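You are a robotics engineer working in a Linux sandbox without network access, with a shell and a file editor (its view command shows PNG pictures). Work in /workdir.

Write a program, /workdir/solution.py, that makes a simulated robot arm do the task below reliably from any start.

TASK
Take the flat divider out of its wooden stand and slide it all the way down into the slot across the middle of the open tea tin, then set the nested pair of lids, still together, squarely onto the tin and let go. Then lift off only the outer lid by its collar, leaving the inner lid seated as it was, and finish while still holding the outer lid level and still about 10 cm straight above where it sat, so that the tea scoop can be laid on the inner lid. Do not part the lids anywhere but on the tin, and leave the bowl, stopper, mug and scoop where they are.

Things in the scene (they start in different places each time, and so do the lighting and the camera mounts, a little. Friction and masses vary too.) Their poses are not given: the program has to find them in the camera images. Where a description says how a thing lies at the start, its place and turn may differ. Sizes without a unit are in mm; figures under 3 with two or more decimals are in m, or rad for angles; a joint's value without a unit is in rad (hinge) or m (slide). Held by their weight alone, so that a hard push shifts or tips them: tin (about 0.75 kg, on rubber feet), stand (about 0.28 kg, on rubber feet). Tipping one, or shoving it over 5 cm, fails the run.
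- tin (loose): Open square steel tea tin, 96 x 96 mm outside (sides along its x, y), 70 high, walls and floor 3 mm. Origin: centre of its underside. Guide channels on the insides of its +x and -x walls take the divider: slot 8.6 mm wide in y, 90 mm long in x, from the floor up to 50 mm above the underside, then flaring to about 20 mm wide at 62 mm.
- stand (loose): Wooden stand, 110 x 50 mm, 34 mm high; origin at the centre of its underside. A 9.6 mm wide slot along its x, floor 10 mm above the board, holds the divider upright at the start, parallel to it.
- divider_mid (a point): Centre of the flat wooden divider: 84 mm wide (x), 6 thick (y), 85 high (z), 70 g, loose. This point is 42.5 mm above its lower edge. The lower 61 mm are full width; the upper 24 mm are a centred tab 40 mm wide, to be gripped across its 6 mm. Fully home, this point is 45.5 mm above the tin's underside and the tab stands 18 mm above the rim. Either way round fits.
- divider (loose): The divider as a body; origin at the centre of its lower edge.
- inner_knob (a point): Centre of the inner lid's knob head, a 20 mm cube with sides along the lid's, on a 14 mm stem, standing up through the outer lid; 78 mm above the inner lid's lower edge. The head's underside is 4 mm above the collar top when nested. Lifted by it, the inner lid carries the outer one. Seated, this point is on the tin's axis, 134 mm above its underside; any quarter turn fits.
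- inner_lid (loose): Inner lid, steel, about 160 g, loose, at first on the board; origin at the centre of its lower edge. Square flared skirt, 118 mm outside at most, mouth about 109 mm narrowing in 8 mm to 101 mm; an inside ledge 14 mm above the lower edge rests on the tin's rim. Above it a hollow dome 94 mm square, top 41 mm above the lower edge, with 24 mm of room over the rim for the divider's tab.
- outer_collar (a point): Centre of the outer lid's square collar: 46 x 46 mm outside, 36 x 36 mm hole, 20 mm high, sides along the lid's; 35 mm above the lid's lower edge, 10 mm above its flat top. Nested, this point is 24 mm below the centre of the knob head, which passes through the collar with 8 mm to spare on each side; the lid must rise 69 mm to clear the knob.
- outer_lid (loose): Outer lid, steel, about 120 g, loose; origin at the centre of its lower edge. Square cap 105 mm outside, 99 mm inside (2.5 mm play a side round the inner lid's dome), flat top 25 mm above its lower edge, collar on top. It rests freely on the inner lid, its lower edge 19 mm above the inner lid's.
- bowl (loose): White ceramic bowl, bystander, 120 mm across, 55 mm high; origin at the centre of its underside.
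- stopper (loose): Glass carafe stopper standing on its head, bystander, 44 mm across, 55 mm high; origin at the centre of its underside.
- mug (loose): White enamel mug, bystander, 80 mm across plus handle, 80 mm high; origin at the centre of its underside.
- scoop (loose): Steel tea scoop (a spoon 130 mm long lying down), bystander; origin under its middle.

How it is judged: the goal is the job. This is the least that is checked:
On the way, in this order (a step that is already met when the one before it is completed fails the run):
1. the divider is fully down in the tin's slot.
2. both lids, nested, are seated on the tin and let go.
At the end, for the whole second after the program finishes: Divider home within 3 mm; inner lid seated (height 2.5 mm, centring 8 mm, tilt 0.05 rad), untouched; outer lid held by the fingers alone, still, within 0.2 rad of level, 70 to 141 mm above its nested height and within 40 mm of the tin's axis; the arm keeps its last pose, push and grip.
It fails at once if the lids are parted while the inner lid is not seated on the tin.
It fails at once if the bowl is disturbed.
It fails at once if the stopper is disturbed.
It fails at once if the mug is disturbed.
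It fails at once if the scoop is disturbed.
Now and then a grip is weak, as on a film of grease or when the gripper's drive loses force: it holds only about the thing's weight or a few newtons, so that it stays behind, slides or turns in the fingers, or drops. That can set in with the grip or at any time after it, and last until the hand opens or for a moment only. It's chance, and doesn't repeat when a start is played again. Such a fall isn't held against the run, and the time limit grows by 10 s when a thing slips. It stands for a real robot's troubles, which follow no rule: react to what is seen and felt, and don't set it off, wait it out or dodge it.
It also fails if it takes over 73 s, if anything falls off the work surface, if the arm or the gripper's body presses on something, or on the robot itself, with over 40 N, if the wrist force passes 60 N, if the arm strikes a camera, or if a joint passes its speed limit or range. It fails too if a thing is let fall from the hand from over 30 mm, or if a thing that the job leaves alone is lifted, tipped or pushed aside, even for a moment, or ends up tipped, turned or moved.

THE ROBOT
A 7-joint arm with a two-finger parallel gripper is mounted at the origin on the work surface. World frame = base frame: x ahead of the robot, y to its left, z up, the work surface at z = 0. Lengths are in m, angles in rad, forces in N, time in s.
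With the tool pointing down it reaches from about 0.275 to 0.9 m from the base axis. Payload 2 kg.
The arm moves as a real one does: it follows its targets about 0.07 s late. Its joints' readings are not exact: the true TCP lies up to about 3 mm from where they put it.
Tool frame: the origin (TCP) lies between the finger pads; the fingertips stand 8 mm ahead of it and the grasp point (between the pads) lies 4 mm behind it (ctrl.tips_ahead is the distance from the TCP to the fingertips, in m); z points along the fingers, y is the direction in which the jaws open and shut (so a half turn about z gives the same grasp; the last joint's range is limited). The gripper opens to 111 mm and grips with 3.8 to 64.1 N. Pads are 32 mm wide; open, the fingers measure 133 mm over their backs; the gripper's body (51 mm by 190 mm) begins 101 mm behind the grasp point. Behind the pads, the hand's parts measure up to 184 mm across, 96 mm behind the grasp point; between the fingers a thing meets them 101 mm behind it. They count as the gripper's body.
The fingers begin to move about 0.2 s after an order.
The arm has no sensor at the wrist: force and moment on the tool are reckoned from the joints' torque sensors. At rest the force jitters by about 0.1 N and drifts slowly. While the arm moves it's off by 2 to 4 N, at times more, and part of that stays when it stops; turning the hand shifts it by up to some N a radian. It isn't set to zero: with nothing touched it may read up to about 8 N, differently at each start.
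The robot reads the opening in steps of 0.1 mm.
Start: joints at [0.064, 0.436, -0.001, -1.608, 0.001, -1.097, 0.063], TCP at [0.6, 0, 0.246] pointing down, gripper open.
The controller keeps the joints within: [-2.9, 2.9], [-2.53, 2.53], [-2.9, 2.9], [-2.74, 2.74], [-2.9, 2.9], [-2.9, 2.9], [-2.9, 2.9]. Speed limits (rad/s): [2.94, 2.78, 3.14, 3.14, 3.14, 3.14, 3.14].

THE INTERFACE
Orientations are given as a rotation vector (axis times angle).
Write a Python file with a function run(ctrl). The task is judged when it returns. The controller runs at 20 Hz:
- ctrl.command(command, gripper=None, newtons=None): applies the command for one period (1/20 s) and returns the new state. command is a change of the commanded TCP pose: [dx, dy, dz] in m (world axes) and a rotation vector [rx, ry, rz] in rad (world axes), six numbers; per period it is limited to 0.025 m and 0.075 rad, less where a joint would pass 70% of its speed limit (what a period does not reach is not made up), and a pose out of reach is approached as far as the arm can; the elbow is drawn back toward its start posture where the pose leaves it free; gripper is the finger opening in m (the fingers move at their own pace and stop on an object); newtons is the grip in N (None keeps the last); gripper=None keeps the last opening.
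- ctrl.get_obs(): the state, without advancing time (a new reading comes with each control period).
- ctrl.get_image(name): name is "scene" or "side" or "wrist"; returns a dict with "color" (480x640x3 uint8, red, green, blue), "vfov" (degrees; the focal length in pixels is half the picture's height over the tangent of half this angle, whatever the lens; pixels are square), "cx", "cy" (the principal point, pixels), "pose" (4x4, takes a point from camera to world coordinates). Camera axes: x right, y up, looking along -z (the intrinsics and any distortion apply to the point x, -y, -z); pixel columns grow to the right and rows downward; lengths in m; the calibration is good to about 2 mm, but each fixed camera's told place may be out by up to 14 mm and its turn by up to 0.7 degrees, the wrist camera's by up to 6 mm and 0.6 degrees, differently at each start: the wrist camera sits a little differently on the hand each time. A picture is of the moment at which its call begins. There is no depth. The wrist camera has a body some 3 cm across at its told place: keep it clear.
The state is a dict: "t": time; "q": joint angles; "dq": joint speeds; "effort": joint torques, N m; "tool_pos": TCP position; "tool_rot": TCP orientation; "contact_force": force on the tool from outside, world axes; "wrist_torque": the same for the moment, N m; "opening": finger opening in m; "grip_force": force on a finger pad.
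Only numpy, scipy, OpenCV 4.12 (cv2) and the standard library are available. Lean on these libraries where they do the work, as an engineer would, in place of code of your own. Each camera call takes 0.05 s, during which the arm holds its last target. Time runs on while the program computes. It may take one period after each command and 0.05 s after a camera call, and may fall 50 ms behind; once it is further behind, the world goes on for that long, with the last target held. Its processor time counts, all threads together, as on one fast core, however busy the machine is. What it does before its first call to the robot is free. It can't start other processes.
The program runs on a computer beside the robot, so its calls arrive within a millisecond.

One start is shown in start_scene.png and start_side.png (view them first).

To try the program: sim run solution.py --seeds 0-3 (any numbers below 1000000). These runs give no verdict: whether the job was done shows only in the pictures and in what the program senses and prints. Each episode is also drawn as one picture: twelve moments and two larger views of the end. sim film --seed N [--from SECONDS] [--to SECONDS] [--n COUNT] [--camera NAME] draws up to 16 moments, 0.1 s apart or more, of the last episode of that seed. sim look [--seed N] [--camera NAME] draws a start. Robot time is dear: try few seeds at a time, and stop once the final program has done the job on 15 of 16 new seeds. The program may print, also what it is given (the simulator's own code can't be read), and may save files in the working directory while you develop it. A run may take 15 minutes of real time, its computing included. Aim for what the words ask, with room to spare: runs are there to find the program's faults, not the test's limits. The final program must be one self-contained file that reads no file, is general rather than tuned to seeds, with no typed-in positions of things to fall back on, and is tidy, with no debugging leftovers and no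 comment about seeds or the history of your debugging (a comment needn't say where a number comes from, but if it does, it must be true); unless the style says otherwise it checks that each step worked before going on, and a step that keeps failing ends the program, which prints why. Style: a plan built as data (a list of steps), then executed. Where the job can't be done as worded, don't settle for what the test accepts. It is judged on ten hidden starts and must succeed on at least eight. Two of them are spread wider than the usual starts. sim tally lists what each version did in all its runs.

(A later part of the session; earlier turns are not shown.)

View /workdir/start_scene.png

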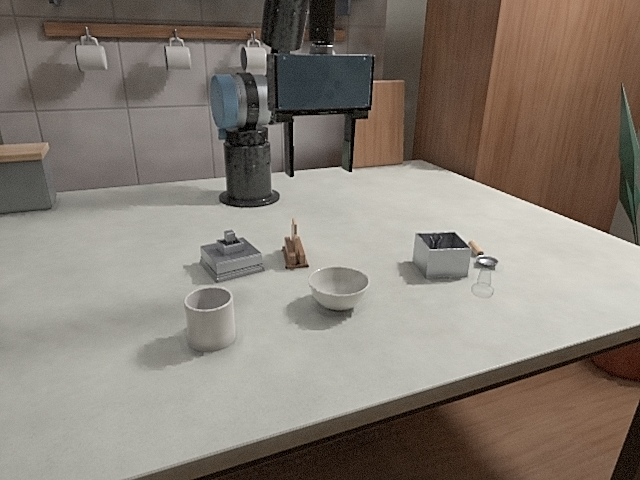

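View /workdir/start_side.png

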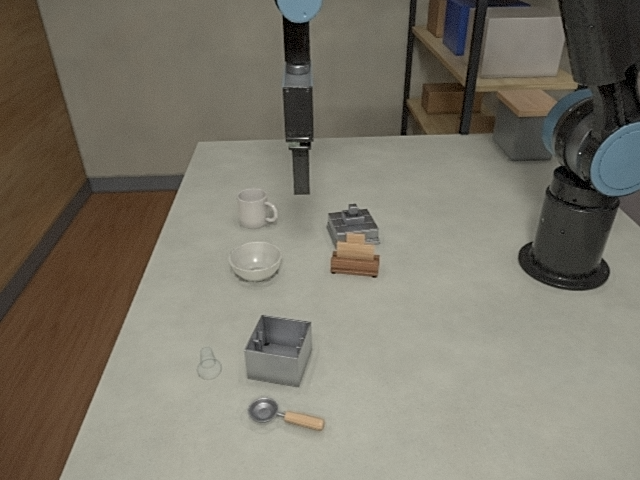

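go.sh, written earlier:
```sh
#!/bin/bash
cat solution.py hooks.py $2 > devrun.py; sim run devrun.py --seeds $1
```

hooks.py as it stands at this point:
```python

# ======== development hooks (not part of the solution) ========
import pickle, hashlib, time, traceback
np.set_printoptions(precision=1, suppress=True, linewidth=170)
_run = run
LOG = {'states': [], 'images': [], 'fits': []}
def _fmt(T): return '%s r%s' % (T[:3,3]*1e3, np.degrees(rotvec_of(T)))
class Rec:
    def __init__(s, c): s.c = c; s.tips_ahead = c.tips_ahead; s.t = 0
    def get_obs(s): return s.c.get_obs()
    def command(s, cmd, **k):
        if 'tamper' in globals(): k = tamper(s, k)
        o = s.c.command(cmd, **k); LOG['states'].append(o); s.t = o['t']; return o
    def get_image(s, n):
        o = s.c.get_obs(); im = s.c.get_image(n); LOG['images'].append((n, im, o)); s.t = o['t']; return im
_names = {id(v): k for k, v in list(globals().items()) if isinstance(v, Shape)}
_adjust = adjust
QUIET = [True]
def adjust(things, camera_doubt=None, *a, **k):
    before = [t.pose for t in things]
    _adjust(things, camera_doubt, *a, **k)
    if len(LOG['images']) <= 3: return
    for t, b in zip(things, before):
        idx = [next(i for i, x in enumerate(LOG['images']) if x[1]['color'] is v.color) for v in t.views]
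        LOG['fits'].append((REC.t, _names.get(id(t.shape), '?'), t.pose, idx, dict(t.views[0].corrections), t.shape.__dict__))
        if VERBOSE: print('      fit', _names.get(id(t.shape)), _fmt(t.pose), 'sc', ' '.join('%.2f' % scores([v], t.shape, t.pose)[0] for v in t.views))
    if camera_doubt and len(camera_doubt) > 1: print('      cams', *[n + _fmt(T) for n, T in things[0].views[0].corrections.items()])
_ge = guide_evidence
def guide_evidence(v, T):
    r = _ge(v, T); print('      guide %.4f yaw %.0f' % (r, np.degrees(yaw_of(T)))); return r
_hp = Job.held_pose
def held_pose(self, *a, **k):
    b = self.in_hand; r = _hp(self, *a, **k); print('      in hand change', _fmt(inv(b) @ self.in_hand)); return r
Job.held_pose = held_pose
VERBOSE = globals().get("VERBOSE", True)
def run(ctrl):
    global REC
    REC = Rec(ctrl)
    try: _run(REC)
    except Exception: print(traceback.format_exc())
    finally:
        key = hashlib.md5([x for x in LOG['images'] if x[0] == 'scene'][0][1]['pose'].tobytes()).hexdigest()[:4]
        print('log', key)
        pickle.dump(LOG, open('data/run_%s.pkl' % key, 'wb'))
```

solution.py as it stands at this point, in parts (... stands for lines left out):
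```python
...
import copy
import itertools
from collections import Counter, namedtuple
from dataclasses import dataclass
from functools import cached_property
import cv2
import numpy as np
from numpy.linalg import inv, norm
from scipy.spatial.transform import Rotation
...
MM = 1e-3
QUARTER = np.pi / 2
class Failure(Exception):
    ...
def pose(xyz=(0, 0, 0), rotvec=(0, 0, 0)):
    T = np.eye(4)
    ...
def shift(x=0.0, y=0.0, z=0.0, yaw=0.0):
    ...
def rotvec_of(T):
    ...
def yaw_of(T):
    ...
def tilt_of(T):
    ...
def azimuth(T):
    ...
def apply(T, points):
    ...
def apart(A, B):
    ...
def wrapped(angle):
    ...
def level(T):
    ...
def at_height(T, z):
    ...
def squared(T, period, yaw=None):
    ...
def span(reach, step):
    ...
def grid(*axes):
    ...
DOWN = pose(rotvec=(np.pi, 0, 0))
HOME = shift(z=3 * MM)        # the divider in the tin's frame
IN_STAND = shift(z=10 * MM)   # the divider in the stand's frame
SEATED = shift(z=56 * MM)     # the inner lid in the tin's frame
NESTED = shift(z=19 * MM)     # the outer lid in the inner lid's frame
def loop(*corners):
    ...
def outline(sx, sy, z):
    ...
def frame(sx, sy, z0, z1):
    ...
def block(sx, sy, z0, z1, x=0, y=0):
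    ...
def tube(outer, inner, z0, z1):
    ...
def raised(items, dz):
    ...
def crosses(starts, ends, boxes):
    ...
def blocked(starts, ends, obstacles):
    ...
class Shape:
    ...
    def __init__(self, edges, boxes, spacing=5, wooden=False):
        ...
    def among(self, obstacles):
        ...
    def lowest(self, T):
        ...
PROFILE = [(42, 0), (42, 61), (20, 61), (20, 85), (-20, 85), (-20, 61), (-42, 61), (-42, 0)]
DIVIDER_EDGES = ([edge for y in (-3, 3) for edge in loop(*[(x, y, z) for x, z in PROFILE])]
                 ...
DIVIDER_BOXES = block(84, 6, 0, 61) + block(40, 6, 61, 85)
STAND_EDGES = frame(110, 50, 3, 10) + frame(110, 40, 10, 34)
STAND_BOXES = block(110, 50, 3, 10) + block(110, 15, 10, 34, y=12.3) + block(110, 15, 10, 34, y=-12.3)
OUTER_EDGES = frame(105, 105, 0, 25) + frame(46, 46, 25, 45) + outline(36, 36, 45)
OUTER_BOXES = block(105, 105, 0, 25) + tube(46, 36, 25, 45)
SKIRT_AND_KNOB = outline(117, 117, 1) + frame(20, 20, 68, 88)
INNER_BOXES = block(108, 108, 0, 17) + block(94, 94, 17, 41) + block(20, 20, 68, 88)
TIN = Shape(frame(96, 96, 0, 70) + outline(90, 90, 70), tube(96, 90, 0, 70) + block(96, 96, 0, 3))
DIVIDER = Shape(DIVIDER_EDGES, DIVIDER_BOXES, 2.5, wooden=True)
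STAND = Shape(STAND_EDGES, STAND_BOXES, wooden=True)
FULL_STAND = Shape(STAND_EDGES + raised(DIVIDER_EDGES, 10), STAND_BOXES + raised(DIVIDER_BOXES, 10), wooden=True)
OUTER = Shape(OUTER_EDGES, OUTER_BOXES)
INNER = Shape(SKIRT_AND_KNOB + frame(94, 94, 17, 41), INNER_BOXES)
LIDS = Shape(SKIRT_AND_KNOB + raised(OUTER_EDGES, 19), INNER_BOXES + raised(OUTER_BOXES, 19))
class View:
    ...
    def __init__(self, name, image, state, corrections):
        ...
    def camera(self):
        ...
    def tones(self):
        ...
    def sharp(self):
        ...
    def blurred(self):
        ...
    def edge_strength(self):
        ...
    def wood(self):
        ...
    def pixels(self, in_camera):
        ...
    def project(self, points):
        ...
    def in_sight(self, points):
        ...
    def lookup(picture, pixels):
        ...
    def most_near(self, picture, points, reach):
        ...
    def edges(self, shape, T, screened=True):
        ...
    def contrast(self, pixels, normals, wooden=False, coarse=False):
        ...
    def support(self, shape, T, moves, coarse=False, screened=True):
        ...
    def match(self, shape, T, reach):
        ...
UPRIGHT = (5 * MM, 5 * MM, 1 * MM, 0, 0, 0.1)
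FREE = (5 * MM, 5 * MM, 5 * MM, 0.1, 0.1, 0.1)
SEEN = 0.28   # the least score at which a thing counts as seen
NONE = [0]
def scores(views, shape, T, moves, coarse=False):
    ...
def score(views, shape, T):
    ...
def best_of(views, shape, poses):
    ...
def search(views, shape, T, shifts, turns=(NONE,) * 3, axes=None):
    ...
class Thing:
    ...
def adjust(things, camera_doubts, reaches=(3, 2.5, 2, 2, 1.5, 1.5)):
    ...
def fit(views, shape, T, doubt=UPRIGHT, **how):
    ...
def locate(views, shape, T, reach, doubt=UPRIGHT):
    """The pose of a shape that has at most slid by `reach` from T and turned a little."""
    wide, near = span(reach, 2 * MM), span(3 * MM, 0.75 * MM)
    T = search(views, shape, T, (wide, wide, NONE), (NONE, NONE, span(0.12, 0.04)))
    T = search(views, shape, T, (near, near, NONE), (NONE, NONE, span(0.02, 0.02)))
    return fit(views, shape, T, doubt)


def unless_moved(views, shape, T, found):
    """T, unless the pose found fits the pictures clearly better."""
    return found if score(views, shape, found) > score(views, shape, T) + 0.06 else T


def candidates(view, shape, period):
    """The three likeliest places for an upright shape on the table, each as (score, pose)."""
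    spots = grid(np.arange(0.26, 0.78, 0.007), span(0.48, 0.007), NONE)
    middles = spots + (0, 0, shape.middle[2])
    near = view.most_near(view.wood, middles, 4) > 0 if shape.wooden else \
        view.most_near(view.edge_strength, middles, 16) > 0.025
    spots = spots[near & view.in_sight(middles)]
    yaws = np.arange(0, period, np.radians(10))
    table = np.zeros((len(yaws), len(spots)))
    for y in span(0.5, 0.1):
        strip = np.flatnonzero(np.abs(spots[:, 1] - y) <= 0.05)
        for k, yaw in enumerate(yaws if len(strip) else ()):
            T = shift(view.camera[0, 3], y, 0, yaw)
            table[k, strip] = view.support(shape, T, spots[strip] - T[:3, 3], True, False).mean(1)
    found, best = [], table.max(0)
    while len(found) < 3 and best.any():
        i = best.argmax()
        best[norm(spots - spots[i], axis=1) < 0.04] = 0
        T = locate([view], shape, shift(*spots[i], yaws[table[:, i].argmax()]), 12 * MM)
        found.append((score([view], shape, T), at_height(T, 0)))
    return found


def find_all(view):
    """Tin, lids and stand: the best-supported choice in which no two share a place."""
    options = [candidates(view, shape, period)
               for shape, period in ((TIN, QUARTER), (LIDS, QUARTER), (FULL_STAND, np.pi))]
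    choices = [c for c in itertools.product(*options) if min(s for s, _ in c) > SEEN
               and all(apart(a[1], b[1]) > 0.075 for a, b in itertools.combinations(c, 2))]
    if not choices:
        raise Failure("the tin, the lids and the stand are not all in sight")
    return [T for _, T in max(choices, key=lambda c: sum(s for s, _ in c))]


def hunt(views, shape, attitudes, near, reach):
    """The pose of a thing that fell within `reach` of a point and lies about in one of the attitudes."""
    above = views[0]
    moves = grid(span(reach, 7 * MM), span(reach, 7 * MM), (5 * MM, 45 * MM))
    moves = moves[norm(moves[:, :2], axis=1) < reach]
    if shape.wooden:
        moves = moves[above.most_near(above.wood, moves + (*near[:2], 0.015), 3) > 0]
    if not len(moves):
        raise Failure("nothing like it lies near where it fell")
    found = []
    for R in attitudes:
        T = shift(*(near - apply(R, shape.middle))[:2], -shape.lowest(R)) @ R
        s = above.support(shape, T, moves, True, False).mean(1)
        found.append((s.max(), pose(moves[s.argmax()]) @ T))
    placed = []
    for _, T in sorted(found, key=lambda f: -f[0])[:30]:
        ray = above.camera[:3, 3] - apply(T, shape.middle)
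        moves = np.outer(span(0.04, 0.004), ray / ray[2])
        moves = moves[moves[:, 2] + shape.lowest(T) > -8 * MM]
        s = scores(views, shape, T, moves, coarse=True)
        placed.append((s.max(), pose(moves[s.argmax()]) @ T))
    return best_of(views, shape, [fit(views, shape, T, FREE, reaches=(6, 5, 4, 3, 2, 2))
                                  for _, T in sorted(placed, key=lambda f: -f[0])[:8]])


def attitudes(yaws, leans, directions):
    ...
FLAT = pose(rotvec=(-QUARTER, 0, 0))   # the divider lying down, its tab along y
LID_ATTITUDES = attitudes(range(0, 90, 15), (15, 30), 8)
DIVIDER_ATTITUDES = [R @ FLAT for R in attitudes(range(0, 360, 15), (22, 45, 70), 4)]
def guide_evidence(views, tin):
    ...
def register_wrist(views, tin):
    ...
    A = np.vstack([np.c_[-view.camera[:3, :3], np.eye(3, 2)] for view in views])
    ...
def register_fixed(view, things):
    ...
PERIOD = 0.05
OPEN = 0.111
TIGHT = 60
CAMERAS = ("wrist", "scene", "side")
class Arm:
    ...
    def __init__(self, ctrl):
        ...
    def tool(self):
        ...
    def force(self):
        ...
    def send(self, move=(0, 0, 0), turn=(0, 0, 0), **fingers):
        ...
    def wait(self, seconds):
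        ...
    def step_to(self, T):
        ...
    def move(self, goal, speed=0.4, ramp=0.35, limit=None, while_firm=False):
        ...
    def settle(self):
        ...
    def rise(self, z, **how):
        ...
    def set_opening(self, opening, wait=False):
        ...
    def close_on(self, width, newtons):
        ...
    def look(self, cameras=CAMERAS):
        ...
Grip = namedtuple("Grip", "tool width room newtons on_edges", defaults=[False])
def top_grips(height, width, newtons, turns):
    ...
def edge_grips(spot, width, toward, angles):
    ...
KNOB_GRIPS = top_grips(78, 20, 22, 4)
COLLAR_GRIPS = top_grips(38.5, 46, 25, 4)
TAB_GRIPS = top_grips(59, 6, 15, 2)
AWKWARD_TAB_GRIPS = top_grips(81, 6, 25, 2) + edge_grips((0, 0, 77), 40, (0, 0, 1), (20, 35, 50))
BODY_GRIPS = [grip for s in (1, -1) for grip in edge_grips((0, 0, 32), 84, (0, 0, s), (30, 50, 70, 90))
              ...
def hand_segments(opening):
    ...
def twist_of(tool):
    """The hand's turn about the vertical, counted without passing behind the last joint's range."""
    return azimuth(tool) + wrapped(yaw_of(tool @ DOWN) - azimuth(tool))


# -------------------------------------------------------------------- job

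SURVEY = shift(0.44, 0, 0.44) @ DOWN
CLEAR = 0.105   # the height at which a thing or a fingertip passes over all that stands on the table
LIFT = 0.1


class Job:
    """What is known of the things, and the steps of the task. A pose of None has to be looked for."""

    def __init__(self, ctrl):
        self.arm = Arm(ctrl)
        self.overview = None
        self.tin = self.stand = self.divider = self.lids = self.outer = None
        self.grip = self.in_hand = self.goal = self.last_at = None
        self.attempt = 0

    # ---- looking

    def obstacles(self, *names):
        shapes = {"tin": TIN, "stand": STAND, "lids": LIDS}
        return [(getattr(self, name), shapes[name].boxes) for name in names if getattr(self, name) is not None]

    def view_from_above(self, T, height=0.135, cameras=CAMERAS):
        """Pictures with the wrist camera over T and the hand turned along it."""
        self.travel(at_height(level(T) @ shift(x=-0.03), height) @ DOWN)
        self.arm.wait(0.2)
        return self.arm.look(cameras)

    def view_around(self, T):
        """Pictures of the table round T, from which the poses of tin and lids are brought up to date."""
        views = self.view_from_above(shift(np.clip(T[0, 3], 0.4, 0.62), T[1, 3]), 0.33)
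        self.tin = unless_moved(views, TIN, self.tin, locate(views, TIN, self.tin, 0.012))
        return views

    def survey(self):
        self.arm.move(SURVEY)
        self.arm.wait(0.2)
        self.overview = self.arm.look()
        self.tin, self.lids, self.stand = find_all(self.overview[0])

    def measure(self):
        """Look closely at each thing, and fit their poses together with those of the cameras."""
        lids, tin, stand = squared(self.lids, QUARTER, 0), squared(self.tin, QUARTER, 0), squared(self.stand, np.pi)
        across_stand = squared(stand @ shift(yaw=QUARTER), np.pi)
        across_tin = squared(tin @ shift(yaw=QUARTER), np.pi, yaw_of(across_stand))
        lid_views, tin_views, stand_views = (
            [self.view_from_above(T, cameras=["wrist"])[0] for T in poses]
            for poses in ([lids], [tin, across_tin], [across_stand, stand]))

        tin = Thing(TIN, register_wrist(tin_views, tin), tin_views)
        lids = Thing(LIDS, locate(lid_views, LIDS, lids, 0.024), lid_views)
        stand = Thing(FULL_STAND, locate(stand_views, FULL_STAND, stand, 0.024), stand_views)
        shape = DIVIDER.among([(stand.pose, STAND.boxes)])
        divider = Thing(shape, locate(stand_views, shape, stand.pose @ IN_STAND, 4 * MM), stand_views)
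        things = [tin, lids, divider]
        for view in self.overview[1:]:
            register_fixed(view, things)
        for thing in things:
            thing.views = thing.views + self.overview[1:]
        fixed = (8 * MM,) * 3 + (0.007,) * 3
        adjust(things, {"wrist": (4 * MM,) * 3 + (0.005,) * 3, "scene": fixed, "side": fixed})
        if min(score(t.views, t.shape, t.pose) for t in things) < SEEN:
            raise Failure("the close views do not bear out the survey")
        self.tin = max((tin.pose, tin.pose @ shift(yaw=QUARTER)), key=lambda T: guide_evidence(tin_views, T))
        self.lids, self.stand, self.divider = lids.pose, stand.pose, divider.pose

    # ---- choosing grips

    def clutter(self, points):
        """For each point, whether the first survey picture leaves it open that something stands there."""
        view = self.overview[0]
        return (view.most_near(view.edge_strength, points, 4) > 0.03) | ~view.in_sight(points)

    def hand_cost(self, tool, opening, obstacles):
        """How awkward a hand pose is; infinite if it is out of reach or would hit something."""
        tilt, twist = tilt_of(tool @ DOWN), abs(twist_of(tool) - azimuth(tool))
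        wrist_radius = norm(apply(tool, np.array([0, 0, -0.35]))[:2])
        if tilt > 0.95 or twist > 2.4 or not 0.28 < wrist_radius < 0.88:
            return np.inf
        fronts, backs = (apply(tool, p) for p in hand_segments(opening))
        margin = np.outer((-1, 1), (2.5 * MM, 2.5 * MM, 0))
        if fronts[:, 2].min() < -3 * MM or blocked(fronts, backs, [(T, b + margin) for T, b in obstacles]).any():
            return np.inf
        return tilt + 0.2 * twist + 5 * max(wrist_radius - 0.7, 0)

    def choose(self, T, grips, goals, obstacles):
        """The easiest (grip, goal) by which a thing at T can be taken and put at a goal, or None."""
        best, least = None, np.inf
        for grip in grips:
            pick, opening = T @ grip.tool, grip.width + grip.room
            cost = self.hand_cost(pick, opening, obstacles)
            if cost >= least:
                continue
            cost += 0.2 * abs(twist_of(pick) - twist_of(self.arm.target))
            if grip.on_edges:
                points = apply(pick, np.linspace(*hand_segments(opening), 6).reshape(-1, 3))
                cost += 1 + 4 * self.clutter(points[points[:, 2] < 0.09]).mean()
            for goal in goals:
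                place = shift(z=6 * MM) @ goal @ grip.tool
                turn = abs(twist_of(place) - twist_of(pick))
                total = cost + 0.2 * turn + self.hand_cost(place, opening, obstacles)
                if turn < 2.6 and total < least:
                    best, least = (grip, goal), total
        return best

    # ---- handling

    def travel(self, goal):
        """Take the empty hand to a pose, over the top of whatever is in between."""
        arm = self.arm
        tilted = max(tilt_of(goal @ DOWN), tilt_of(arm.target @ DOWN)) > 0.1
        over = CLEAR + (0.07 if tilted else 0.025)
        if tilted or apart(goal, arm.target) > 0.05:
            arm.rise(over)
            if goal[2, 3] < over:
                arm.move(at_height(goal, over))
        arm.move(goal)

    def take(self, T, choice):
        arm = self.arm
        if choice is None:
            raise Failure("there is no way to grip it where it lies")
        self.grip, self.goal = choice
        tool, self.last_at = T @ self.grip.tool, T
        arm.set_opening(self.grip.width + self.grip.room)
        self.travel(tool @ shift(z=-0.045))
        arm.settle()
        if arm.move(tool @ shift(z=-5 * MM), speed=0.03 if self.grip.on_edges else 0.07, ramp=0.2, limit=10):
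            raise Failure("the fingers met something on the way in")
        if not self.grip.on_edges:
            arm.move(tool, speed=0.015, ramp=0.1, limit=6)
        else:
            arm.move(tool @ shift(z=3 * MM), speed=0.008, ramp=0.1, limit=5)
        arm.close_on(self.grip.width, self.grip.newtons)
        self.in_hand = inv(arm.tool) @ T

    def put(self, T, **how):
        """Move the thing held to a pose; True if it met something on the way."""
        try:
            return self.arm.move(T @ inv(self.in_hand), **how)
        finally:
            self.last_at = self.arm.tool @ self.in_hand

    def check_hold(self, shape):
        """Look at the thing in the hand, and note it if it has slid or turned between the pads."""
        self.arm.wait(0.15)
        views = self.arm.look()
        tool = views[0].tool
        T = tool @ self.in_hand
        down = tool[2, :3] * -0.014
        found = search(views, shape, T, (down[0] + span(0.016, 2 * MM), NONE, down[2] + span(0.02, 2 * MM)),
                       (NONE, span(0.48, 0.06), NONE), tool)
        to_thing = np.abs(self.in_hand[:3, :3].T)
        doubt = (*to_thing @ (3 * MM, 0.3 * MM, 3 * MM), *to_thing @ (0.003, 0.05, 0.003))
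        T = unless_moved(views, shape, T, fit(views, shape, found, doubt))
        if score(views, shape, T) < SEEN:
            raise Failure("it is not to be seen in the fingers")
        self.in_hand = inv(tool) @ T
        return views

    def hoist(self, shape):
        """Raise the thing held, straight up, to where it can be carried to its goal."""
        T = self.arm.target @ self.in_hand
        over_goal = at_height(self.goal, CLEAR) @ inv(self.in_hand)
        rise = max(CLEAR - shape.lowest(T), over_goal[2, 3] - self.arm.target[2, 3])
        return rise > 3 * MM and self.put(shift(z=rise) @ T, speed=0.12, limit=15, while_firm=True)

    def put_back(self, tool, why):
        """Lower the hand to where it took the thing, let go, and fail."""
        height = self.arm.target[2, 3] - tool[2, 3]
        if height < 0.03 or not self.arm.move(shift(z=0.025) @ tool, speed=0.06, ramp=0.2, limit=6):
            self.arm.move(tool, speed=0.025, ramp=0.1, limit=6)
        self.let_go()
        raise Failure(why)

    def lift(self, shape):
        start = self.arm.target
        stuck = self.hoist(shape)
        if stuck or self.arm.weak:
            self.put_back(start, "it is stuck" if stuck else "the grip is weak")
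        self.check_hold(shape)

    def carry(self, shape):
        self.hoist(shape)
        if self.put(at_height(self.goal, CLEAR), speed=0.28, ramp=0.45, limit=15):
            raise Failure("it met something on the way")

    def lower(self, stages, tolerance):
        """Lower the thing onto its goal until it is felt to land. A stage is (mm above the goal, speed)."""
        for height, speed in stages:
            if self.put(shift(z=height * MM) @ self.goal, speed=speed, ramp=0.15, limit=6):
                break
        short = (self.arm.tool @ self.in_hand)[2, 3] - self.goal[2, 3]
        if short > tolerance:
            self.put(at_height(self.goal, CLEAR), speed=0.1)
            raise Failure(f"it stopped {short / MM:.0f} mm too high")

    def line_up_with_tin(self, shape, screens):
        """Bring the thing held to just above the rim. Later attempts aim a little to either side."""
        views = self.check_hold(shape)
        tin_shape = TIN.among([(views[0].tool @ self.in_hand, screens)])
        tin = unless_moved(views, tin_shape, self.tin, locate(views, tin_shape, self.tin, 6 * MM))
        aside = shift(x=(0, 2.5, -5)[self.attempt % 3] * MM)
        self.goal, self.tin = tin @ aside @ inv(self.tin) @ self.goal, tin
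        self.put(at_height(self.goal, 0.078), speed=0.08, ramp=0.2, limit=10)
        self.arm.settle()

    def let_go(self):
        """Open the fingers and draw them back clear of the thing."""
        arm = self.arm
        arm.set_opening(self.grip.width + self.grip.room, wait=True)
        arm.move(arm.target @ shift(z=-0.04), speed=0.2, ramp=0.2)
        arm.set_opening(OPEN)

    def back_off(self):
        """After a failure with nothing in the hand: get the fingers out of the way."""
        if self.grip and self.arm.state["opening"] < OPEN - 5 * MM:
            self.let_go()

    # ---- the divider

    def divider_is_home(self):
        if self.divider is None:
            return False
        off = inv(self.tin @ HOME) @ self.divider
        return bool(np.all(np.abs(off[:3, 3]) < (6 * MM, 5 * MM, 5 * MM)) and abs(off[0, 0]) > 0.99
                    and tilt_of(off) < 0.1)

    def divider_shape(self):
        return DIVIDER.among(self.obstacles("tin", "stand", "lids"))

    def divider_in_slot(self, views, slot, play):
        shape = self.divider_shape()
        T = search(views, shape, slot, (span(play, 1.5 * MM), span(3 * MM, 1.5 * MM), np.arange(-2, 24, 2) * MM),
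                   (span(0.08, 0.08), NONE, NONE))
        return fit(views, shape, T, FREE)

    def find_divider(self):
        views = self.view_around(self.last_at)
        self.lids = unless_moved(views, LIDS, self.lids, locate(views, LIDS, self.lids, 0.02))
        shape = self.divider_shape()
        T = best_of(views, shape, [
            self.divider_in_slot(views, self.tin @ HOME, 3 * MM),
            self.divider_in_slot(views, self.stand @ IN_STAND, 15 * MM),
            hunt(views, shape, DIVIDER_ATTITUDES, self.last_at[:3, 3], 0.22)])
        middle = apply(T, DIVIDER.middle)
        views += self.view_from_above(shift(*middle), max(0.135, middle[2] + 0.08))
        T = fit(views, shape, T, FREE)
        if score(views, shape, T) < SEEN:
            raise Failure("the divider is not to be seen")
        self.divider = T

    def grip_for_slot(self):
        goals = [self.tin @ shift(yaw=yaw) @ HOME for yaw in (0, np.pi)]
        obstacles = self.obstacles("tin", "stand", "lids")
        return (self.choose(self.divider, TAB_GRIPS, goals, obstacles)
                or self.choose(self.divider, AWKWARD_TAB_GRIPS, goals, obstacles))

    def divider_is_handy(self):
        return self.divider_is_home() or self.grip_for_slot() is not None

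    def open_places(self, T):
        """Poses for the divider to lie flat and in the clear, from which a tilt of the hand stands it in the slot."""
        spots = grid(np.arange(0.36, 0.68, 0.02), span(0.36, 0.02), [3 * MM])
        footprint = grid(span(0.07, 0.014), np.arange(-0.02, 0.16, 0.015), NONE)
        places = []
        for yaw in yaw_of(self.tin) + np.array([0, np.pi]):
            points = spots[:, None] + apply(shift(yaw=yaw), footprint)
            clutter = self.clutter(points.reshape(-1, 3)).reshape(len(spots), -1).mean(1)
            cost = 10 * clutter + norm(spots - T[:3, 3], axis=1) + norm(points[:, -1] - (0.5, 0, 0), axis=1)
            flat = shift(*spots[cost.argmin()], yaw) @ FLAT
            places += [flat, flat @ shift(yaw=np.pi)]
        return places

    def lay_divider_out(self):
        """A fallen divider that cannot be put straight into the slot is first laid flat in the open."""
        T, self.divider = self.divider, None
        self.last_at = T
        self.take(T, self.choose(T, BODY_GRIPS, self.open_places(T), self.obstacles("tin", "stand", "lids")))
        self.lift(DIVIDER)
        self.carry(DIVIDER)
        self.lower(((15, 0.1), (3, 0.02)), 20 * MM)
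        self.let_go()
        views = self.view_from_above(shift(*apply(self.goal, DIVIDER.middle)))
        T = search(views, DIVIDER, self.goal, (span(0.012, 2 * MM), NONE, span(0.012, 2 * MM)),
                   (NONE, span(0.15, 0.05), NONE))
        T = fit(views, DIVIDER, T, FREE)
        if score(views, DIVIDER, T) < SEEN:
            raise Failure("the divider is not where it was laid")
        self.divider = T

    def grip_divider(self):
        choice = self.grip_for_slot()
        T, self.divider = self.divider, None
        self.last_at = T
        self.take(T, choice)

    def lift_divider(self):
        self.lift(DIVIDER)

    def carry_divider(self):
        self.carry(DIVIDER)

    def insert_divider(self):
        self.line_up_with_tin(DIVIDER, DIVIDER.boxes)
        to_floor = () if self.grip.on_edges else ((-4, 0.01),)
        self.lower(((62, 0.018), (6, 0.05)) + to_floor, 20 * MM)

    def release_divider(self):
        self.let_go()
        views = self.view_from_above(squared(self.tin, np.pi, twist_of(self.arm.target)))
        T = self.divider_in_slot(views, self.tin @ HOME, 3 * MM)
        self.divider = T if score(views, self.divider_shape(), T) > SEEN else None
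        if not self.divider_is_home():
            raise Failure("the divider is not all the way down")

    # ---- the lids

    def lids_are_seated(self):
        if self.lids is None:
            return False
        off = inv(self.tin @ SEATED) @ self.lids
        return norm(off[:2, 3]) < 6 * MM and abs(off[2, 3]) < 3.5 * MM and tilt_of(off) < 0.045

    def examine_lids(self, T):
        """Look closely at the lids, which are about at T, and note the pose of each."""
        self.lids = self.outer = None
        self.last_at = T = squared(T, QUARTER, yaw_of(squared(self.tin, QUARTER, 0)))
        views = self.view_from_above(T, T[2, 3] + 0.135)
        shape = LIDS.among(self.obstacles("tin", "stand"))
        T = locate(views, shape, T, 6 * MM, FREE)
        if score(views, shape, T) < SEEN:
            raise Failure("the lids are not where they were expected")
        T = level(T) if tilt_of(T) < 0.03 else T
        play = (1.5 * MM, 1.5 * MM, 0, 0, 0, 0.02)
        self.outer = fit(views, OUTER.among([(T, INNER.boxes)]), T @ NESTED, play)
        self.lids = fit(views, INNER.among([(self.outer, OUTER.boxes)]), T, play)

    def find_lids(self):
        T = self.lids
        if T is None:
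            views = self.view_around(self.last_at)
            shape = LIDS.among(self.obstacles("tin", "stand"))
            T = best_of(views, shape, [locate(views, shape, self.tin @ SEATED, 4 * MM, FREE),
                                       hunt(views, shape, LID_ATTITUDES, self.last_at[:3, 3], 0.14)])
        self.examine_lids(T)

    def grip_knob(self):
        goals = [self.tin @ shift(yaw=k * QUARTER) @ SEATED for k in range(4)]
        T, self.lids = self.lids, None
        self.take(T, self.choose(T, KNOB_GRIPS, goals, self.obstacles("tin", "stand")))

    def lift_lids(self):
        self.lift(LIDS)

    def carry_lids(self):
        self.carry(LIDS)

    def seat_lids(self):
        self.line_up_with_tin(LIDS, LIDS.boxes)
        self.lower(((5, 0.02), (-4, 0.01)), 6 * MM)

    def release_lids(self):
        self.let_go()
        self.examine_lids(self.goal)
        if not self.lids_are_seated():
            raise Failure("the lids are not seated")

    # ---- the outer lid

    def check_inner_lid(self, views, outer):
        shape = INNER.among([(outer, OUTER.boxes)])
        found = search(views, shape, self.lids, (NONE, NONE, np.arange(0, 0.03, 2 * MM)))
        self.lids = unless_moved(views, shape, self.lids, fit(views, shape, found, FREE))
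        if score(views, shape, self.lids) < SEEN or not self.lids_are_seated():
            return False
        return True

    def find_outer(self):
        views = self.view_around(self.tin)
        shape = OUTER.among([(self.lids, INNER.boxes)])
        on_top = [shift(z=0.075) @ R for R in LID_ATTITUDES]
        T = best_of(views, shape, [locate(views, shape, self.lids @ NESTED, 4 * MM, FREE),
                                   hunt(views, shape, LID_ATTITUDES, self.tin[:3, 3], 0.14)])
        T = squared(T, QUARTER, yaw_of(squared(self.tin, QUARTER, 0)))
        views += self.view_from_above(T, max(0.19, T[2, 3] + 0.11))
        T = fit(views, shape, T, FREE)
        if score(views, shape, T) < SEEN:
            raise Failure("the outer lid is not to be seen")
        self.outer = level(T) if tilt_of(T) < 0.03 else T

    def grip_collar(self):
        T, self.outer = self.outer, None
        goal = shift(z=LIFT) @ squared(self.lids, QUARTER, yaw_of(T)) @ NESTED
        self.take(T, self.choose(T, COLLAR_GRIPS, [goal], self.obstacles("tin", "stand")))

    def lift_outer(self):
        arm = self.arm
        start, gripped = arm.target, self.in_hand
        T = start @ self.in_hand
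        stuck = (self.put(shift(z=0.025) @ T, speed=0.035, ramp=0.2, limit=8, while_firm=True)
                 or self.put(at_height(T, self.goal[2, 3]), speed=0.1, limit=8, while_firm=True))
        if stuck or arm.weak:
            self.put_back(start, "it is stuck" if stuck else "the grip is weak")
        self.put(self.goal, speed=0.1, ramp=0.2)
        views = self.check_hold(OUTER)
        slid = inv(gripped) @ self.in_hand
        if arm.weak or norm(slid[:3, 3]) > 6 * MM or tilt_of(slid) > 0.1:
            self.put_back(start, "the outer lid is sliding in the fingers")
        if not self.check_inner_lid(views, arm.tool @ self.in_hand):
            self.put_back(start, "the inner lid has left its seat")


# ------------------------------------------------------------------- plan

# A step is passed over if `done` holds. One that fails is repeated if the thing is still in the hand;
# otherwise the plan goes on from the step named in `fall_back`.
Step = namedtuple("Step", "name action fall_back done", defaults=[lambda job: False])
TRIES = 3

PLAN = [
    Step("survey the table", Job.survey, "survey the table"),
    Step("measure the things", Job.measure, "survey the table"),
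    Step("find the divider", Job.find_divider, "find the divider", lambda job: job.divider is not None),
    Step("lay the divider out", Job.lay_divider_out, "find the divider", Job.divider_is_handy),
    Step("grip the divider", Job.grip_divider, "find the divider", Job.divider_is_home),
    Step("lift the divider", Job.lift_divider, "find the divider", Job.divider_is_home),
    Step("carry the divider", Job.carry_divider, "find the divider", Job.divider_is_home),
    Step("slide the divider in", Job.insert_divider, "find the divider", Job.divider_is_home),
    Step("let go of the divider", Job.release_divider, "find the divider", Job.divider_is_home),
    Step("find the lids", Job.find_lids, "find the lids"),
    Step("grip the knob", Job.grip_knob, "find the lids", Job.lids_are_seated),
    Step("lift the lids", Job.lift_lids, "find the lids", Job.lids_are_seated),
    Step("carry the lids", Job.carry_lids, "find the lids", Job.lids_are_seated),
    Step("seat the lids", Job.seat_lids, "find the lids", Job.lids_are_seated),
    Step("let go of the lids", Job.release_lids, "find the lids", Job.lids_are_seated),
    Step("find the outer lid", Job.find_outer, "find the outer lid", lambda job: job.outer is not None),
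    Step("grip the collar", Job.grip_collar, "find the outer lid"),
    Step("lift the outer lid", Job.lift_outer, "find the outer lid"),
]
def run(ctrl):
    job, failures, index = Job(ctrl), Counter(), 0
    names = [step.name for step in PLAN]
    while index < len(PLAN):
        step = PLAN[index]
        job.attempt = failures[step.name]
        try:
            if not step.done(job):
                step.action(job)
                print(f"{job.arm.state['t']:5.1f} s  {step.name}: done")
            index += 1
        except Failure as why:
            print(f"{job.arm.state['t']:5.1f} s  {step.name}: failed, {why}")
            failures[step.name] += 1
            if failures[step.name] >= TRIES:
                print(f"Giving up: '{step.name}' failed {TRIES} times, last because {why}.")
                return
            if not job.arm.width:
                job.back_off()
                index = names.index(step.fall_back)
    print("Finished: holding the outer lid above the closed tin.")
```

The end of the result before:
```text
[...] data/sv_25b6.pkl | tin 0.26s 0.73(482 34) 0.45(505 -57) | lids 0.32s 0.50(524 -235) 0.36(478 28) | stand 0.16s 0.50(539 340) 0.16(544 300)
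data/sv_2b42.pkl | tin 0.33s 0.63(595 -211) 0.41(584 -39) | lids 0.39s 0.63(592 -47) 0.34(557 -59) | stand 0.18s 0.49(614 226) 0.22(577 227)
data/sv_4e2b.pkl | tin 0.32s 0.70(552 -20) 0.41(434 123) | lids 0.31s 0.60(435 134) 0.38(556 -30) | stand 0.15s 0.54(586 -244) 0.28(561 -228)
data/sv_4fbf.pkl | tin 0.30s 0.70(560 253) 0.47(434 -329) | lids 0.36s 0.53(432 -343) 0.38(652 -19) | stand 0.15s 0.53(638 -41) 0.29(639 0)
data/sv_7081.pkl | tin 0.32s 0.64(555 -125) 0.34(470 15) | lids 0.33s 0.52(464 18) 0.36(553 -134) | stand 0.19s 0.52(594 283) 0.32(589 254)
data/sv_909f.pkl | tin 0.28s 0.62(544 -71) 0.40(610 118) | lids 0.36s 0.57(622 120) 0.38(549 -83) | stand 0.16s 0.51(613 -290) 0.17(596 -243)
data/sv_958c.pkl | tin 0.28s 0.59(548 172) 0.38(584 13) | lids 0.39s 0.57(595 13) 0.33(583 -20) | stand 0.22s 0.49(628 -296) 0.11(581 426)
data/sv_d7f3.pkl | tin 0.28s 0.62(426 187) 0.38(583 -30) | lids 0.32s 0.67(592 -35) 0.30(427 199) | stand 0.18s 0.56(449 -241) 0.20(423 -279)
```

```bash
cd /workdir; python3 - <<'E'
s=open('solution.py').read()
def rep(a,b,n=1):
    global s
    assert s.count(a)>=1,a
    s=s.replace(a,b)
rep('''        arm.set_opening(OPEN)

    def back_off(self):
        """After a failure with nothing in the hand: get the fingers out of the way."""
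        if self.grip and self.arm.state["opening"] < OPEN - 5 * MM:
            self.let_go()
''','''        arm.set_opening(OPEN)
        self.grip = None
''')
rep('''                job.back_off()
''','''                if job.grip:
                    job.let_go()
''')
rep('''        return self.divider_is_home() or self.grip_for_slot() is not None''','''        return self.divider is not None and (self.divider_is_home() or self.grip_for_slot() is not None)''')
rep('''    def lay_divider_out(self):
        """A fallen divider that cannot be put straight into the slot is first laid flat in the open."""
        T, self.divider = self.divider, None
        self.last_at = T
        self.take(T, self.choose(T, BODY_GRIPS, self.open_places(T), self.obstacles("tin", "stand", "lids")))
        self.lift(DIVIDER)
        self.carry(DIVIDER)
''','''    def grip_fallen_divider(self):
        """A fallen divider that cannot be put straight into the slot is first laid flat in the open."""
        T, self.divider = self.divider, None
        self.take(T, self.choose(T, BODY_GRIPS, self.open_places(T), self.obstacles("tin", "stand", "lids")))

    def lay_divider_down(self):
''')
rep('''        T, self.divider = self.divider, None
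        self.last_at = T
        self.take(T, choice)''','''        T, self.divider = self.divider, None
        self.take(T, choice)''')
rep('''        arm = self.arm
        if choice is None:''','''        arm, self.last_at = self.arm, T
        if choice is None:''')
rep("tool, self.last_at = T @ self.grip.tool, T","tool = T @ self.grip.tool")
rep('''    Step("lay the divider out", Job.lay_divider_out, "find the divider", Job.divider_is_handy),
''','''    Step("grip the fallen divider", Job.grip_fallen_divider, "find the divider", Job.divider_is_handy),
    Step("lift the fallen divider", Job.lift_divider, "find the divider", Job.divider_is_handy),
    Step("carry it into the open", Job.carry_divider, "find the divider", Job.divider_is_handy),
    Step("lay it down flat", Job.lay_divider_down, "find the divider", Job.divider_is_handy),
''')
rep("            arm.rise(over)\n","            arm.rise(max(over, min(goal[2, 3], arm.target[2, 3] + 0.04)) if arm.target[2, 3] < 0.17 else over)\n")
rep("def hoist(self, shape):","def hoist(self, shape, **how):")
rep("speed=0.12, limit=15, while_firm=True)","speed=0.12, limit=15, **how)")
rep("stuck = self.hoist(shape)","stuck = self.hoist(shape, while_firm=True)")
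rep("speed=0.06, ramp=0.2, limit=6)","speed=0.04, ramp=0.2, limit=6)")
rep("def hunt(views, shape, attitudes, near, reach):","def hunt(views, shape, attitudes, near, reach, heights=(5 * MM, 45 * MM)):")
rep("span(reach, 7 * MM), (5 * MM, 45 * MM))","span(reach, 7 * MM), heights)")
rep("        on_top = [shift(z=0.075) @ R for R in LID_ATTITUDES]\n","")
rep("self.tin[:3, 3], 0.14)])","self.tin[:3, 3], 0.14, (0.02, 0.085))])")
a=s.index("    def check_inner_lid"); b=s.index("    def find_outer")
s=s[:a]+'''    def inner_lid_stayed(self, views):
        shape = INNER.among([(views[0].tool @ self.in_hand, OUTER.boxes)])
        found = search(views, shape, self.lids, (NONE, NONE, np.arange(0, LIFT + 0.01, 2 * MM)))
        T = unless_moved(views, shape, self.lids, fit(views, shape, found, FREE))
        return score(views, shape, T) > SEEN and self.is_seated(T)

'''+s[b:]
rep("self.check_inner_lid(views, arm.tool @ self.in_hand)","self.inner_lid_stayed(views)")
rep('''    def lids_are_seated(self):
        if self.lids is None:
            return False
        off = inv(self.tin @ SEATED) @ self.lids
        return norm(off[:2, 3]) < 6 * MM and abs(off[2, 3]) < 3.5 * MM and tilt_of(off) < 0.045
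''','''    def is_seated(self, inner_lid):
        off = inv(self.tin @ SEATED) @ inner_lid
        return norm(off[:2, 3]) < 6 * MM and abs(off[2, 3]) < 3.5 * MM and tilt_of(off) < 0.045

    def lids_are_seated(self):
        return self.lids is not None and self.is_seated(self.lids)
''')
open('solution.py','w').write(s)
E
cat > hooks.py <<'E'

# ======== development hooks (not part of the solution) ========
import pickle, hashlib, time, traceback
np.set_printoptions(precision=1, suppress=True, linewidth=170)
_run = run
LOG = {'states': [], 'images': [], 'fits': []}
def _fmt(T): return '%s r%s' % (T[:3,3]*1e3, np.degrees(rotvec_of(T)))
def tamper(rec, k): return k
class Rec:
    def __init__(s, c): s.c = c; s.tips_ahead = c.tips_ahead; s.t = 0; s.o = c.get_obs()
    def get_obs(s): return s.c.get_obs()
    def command(s, cmd, **k):
        k = tamper(s, k)
        s.o = o = s.c.command(cmd, **k); LOG['states'].append(o); s.t = o['t']; return o
    def get_image(s, n):
        o = s.c.get_obs(); im = s.c.get_image(n); LOG['images'].append((n, im, o)); s.t = o['t']; return im
_names = {id(v.points): k for k, v in list(globals().items()) if isinstance(v, Shape)}
VERBOSE = False
_score = score
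import sys
def score(views, shape, T):
    r = _score(views, shape, T)
    who = sys._getframe(1).f_code.co_name
    if who not in ('candidates', '<lambda>', 'unless_moved'):
        idx = [next(i for i, x in enumerate(LOG['images']) if x[1]['color'] is v.color) for v in views]
        LOG['fits'].append((REC.t, _names.get(id(shape.points), '?'), T, idx, dict(views[0].corrections), shape.__dict__))
        LOG.setdefault('scores', []).append((who, r))
        if VERBOSE or r < .42: print('        seen', who, _names.get(id(shape.points)), _fmt(T), 'sc %.2f' % r)
    return r
_um = unless_moved
def unless_moved(views, shape, T, found):
    r = _um(views, shape, T, found)
    if VERBOSE or r is found: print('        moved?', _names.get(id(shape.points)), r is found, _fmt(inv(T) @ found), '%.2f %.2f' % (_score(views, shape, T), _score(views, shape, found)))
    return r
_Job = Job.__init__
def _init(self, c):
    global JOB
    _Job(self, c); JOB = self
Job.__init__ = _init
_take = Job.take
def take(self, T, choice):
    if choice and (VERBOSE or choice[0].on_edges): print('        take at', _fmt(T), 'width', choice[0].width, 'tilts %.0f %.0f' % tuple(np.degrees(tilt_of(X @ choice[0].tool @ DOWN)) for X in (T, choice[1])), 'goal', _fmt(choice[1]))
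    return _take(self, T, choice)
Job.take = take
_lower = Job.lower
def lower(self, *a):
    _lower(self, *a); r = ((self.arm.tool @ self.in_hand)[2, 3] - self.goal[2, 3]) * 1e3
    LOG.setdefault('short', []).append(r)
    if VERBOSE: print('        short %.1f' % r)
Job.lower = lower
CUR = [None]
def _wrap(st):
    def act(job): CUR[0] = st.name; return st.action(job)
    return st._replace(action=act)
PLAN = [_wrap(st) for st in PLAN]
def run(ctrl):
    global REC
    REC = Rec(ctrl)
    try: _run(REC)
    except Exception: print(traceback.format_exc())
    finally:
        key = hashlib.md5([x for x in LOG['images'] if x[0] == 'scene'][0][1]['pose'].tobytes()).hexdigest()[:4]
        last = 0; out = []
        for o in LOG['states']:
            if abs(o['grip_force'] - last) > 1.5: last = o['grip_force']; out.append('%.1f:%.0f' % (o['t'], last))
        print('log', key, 'grip', *out, 'short', np.array(LOG.get('short', [])))
        pickle.dump(LOG, open('data/run_%s.pkl' % key, 'wb'))
E
echo 'VERBOSE=True' > verbose.py; ./go.sh 3,6 verbose.py
```

```text
seed 3: ran (39.33 s, 1.72 s of it while the program computed)
  peaks (forces smoothed over 0.04 s; joint_speed as a share of its limit): {'wrist_N': 14.66, 'joint_speed': 0.44}
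  printed:
      1.2 s  survey the table: done
            seen <genexpr> TIN [ 553.7 -131.    -0.8] r[-0.  -0.   6.2] sc 0.67
            seen <genexpr> LIDS [465.8  12.8  -0.6] r[ -0.    0.  -14.2] sc 0.55
            seen <genexpr> DIVIDER [597.9 276.6  12.1] r[  0.   -0.  -21.5] sc 0.54
      9.3 s  measure the things: done
            take at [597.9 276.6  12.1] r[  0.   -0.  -21.5] width 0.006 tilts 0 0 goal [ 553.7 -131.     2.2] r[-0.  -0.   6.2]
     12.1 s  grip the divider: done
            moved? DIVIDER False [ 0.6 -0.2 -1.3] r[ 0.  -0.1 -0.1] 0.63 0.65
            seen check_hold DIVIDER [599.  277.2 106.5] r[  0.1  -0.1 -21.5] sc 0.63
     13.5 s  lift the divider: done
     15.4 s  carry the divider: done
            moved? DIVIDER False [ 0.3  0.1 -0.3] r[ 0.1  1.2 -0. ] 0.58 0.59
            seen check_hold DIVIDER [ 553.5 -131.1  105.4] r[-0.  -0.   6.2] sc 0.58
            moved? TIN False [-0.2 -0.2 -0.3] r[-0. -0.  0.] 0.63 0.64
            short 2.6
     19.4 s  slide the divider in: done
            seen release_divider DIVIDER [ 554.8 -130.4    4.7] r[ 0.5 -0.5  6. ] sc 0.57
     21.2 s  let go of the divider: done
            seen examine_lids LIDS [465.5  12.2  -0.5] r[ -1.    0.3 -14.3] sc 0.55
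     22.3 s  find the lids: done
            take at [465.3  12.6  -0.5] r[ -0.    0.  -14.3] width 0.02 tilts 0 0 goal [ 553.7 -131.    55.2] r[-0.  -0.   6.2]
     25.3 s  grip the knob: done
            moved? LIDS False [-0.2 -0.1  0.6] r[ 0.1  1.1 -0.1] 0.58 0.60
            seen check_hold LIDS [465.8  12.4 105.5] r[ -0.   -0.1 -14.3] sc 0.58
     26.8 s  lift the lids: done
     28.0 s  carry the lids: done
            moved? LIDS False [-0.4  0.2  1.5] r[-0.1  1.5 -0.1] 0.55 0.57
            seen check_hold LIDS [ 552.6 -131.6  104.1] r[-0.   0.1  6.1] sc 0.55
            moved? TIN False [ 2.3 -0.7  0.4] r[-0.  -0.  -0.5] 0.59 0.60
            short 0.9
     30.9 s  seat the lids: done
            seen examine_lids LIDS [ 554.  -131.2   55.8] r[-1.   0.4  6. ] sc 0.54
     32.6 s  let go of the lids: done
            take at [ 554.4 -130.4   74.8] r[-0.  0.  6.] width 0.046 tilts 0 0 goal [ 553.7 -130.9  174.8] r[0.  0.  5.8]
     35.2 s  grip the collar: done
            moved? OUTER False [ 0.2 -0.4  0.1] r[-0.   0.3 -0. ] 0.51 0.52
            seen check_hold OUTER [ 554.1 -130.9  175.7] r[-0.  -0.1  5.8] sc 0.51
            moved? INNER False [-0.1 -1.   2.4] r[0.8 1.5 0.1] 0.55 0.58
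            seen inner_lid_stayed INNER [ 553.7 -130.9   55.8] r[0.  0.  5.8] sc 0.55
     37.8 s  lift the outer lid: done
    Finished: holding the outer lid above the closed tin.
    log 7081 grip 12.0:15 19.7:0 25.2:22 31.1:0 35.1:25 short [2.6 0.9]
seed 6: ran (64.1 s, 3.5 s of it while the program computed)
  peaks (forces smoothed over 0.04 s; joint_speed as a share of its limit): {'wrist_N': 19.24, 'joint_speed': 0.4}
  printed:
      1.2 s  survey the table: done
            seen <genexpr> TIN [446.8 137.2  -0.4] r[-0.  -0.  -8.1] sc 0.56
            seen <genexpr> LIDS [ 569.1 -327.6    1.8] r[ 0.  -0.  -6.1] sc 0.54
            seen <genexpr> DIVIDER [625.9  74.4  12.8] r[ 0.  0. 14.] sc 0.45
      9.9 s  measure the things: done
            take at [625.9  74.4  12.8] r[ 0.  0. 14.] width 0.006 tilts 0 0 goal [446.8 137.2   2.6] r[-0.  -0.  -8.1]
     12.7 s  grip the divider: done
            moved? DIVIDER False [-0.6  0.8 -0.8] r[-0.2 -0.4  0.1] 0.57 0.60
            seen check_hold DIVIDER [626.   74.4 106.2] r[ 0. -0. 14.] sc 0.57
     14.0 s  lift the divider: done
     15.2 s  carry the divider: done
            moved? DIVIDER False [-0.9  0.3 -2.6] r[-0.  -0.1 -0.1] 0.59 0.62
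            seen check_hold DIVIDER [446.5 137.4 105.5] r[-0. -0. -8.] sc 0.59
            moved? TIN False [-1.  -0.  -0.2] r[ 0.  -0.  -0.1] 0.54 0.55
            short 2.9
     19.1 s  slide the divider in: done
            seen release_divider DIVIDER [445.9 138.4   4.3] r[-0.5  0.2 -7.6] sc 0.38
     20.9 s  let go of the divider: done
            seen examine_lids LIDS [ 569.2 -327.2    1.8] r[ 0.2 -0.3 -6.3] sc 0.55
     23.5 s  find the lids: done
            take at [ 569.1 -327.1    1.8] r[ 0.   0.  -6.2] width 0.02 tilts 0 0 goal [446.8 137.2  55.6] r[-0.  -0.  -8.1]
     26.3 s  grip the knob: done
            moved? LIDS False [-0.3  0.2 -0.4] r[ 0.1 -0.7 -0. ] 0.55 0.56
            seen check_hold LIDS [ 569.8 -327.2  106.3] r[-0.  -0.1 -6.2] sc 0.55
     27.8 s  lift the lids: done
     30.0 s  carry the lids: done
            moved? LIDS True [-0.1 -0.3 -5.9] r[ 0.1 -0.4 -0.1] 0.37 0.53
            seen check_hold LIDS [446.3 135.7  99.8] r[ 0.  -0.5 -8.2] sc 0.53
            moved? TIN False [-0.7  0.6  0.3] r[-0.  -0.  -0.4] 0.58 0.59
            short 1.5
     32.9 s  seat the lids: done
            seen examine_lids LIDS [446.3 137.2  57.5] r[ 0.  -0.  -8.1] sc 0.50
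     34.7 s  let go of the lids: done
            take at [446.5 137.1  76.5] r[ 0.  -0.  -8.3] width 0.046 tilts 0 0 goal [446.3 138.5 176.5] r[ 0.  0. -8.]
     37.8 s  grip the collar: done
     38.9 s  lift the outer lid: failed, the grip is weak
            moved? TIN True [ 7.9 -1.   1.7] r[-0.  -0.  -1.5] 0.27 0.33
            seen find_outer OUTER [446.9 139.1  76.7] r[ 0.4 -0.6 -9.1] sc 0.50
     41.9 s  find the outer lid: done
            take at [446.9 139.1  76.7] r[ 0.   0.  -9.1] width 0.046 tilts 0 0 goal [446.3 138.5 176.5] r[ 0.  0. -8.]
     44.5 s  grip the collar: done
            moved? OUTER False [ 0.3  0.4 -1.2] r[-0.1 -1.1 -0. ] 0.54 0.55
            seen check_hold OUTER [446.1 138.6 176.3] r[-0.  0. -8.] sc 0.54
            moved? INNER False [ 1.   1.  -0.6] r[ 0.9 -0.8 -0.9] 0.48 0.48
            seen inner_lid_stayed INNER [446.3 138.5  57.5] r[ 0.  0. -8.] sc 0.48
     51.2 s  lift the outer lid: failed, the inner lid has left its seat
            moved? TIN False [0.7 1.2 0.5] r[-0.  -0.  -1.4] 0.32 0.33
            seen find_outer OUTER [446.8 141.4  76.5] r[ 0.3 -0.3 -8.9] sc 0.50
     54.2 s  find the outer lid: done
            take at [446.8 141.4  76.5] r[ 0.   0.  -8.9] width 0.046 tilts 0 0 goal [446.3 138.5 176.5] r[ 0.  0. -8.]
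     56.9 s  grip the collar: done
            moved? OUTER False [ 0.6  0.5 -0.8] r[-0.2 -0.5 -0. ] 0.53 0.54
            seen check_hold OUTER [445.9 138.6 176.4] r[-0.   0.1 -8. ] sc 0.53
            moved? INNER False [-0.2  2.4 -1.1] r[ 1.3  0.4 -0.9] 0.47 0.50
            seen inner_lid_stayed INNER [446.3 138.5  57.5] r[ 0.  0. -8.] sc 0.47
     62.8 s  lift the outer lid: failed, the inner lid has left its seat
    Giving up: 'lift the outer lid' failed 3 times, last because the inner lid has left its seat.
    log 0b35 grip 12.6:15 19.4:0 26.2:22 33.2:0 37.7:25 37.8:21 37.9:15 38.3:0 44.5:25 44.6:22 44.6:20 50.6:0 56.8:25 62.2:0 short [2.9 1.5]
seed 3 drawn, picture: /workdir/pics/film_32_3.png
seed 6 drawn, picture: /workdir/pics/film_32_6.png
2 run
```

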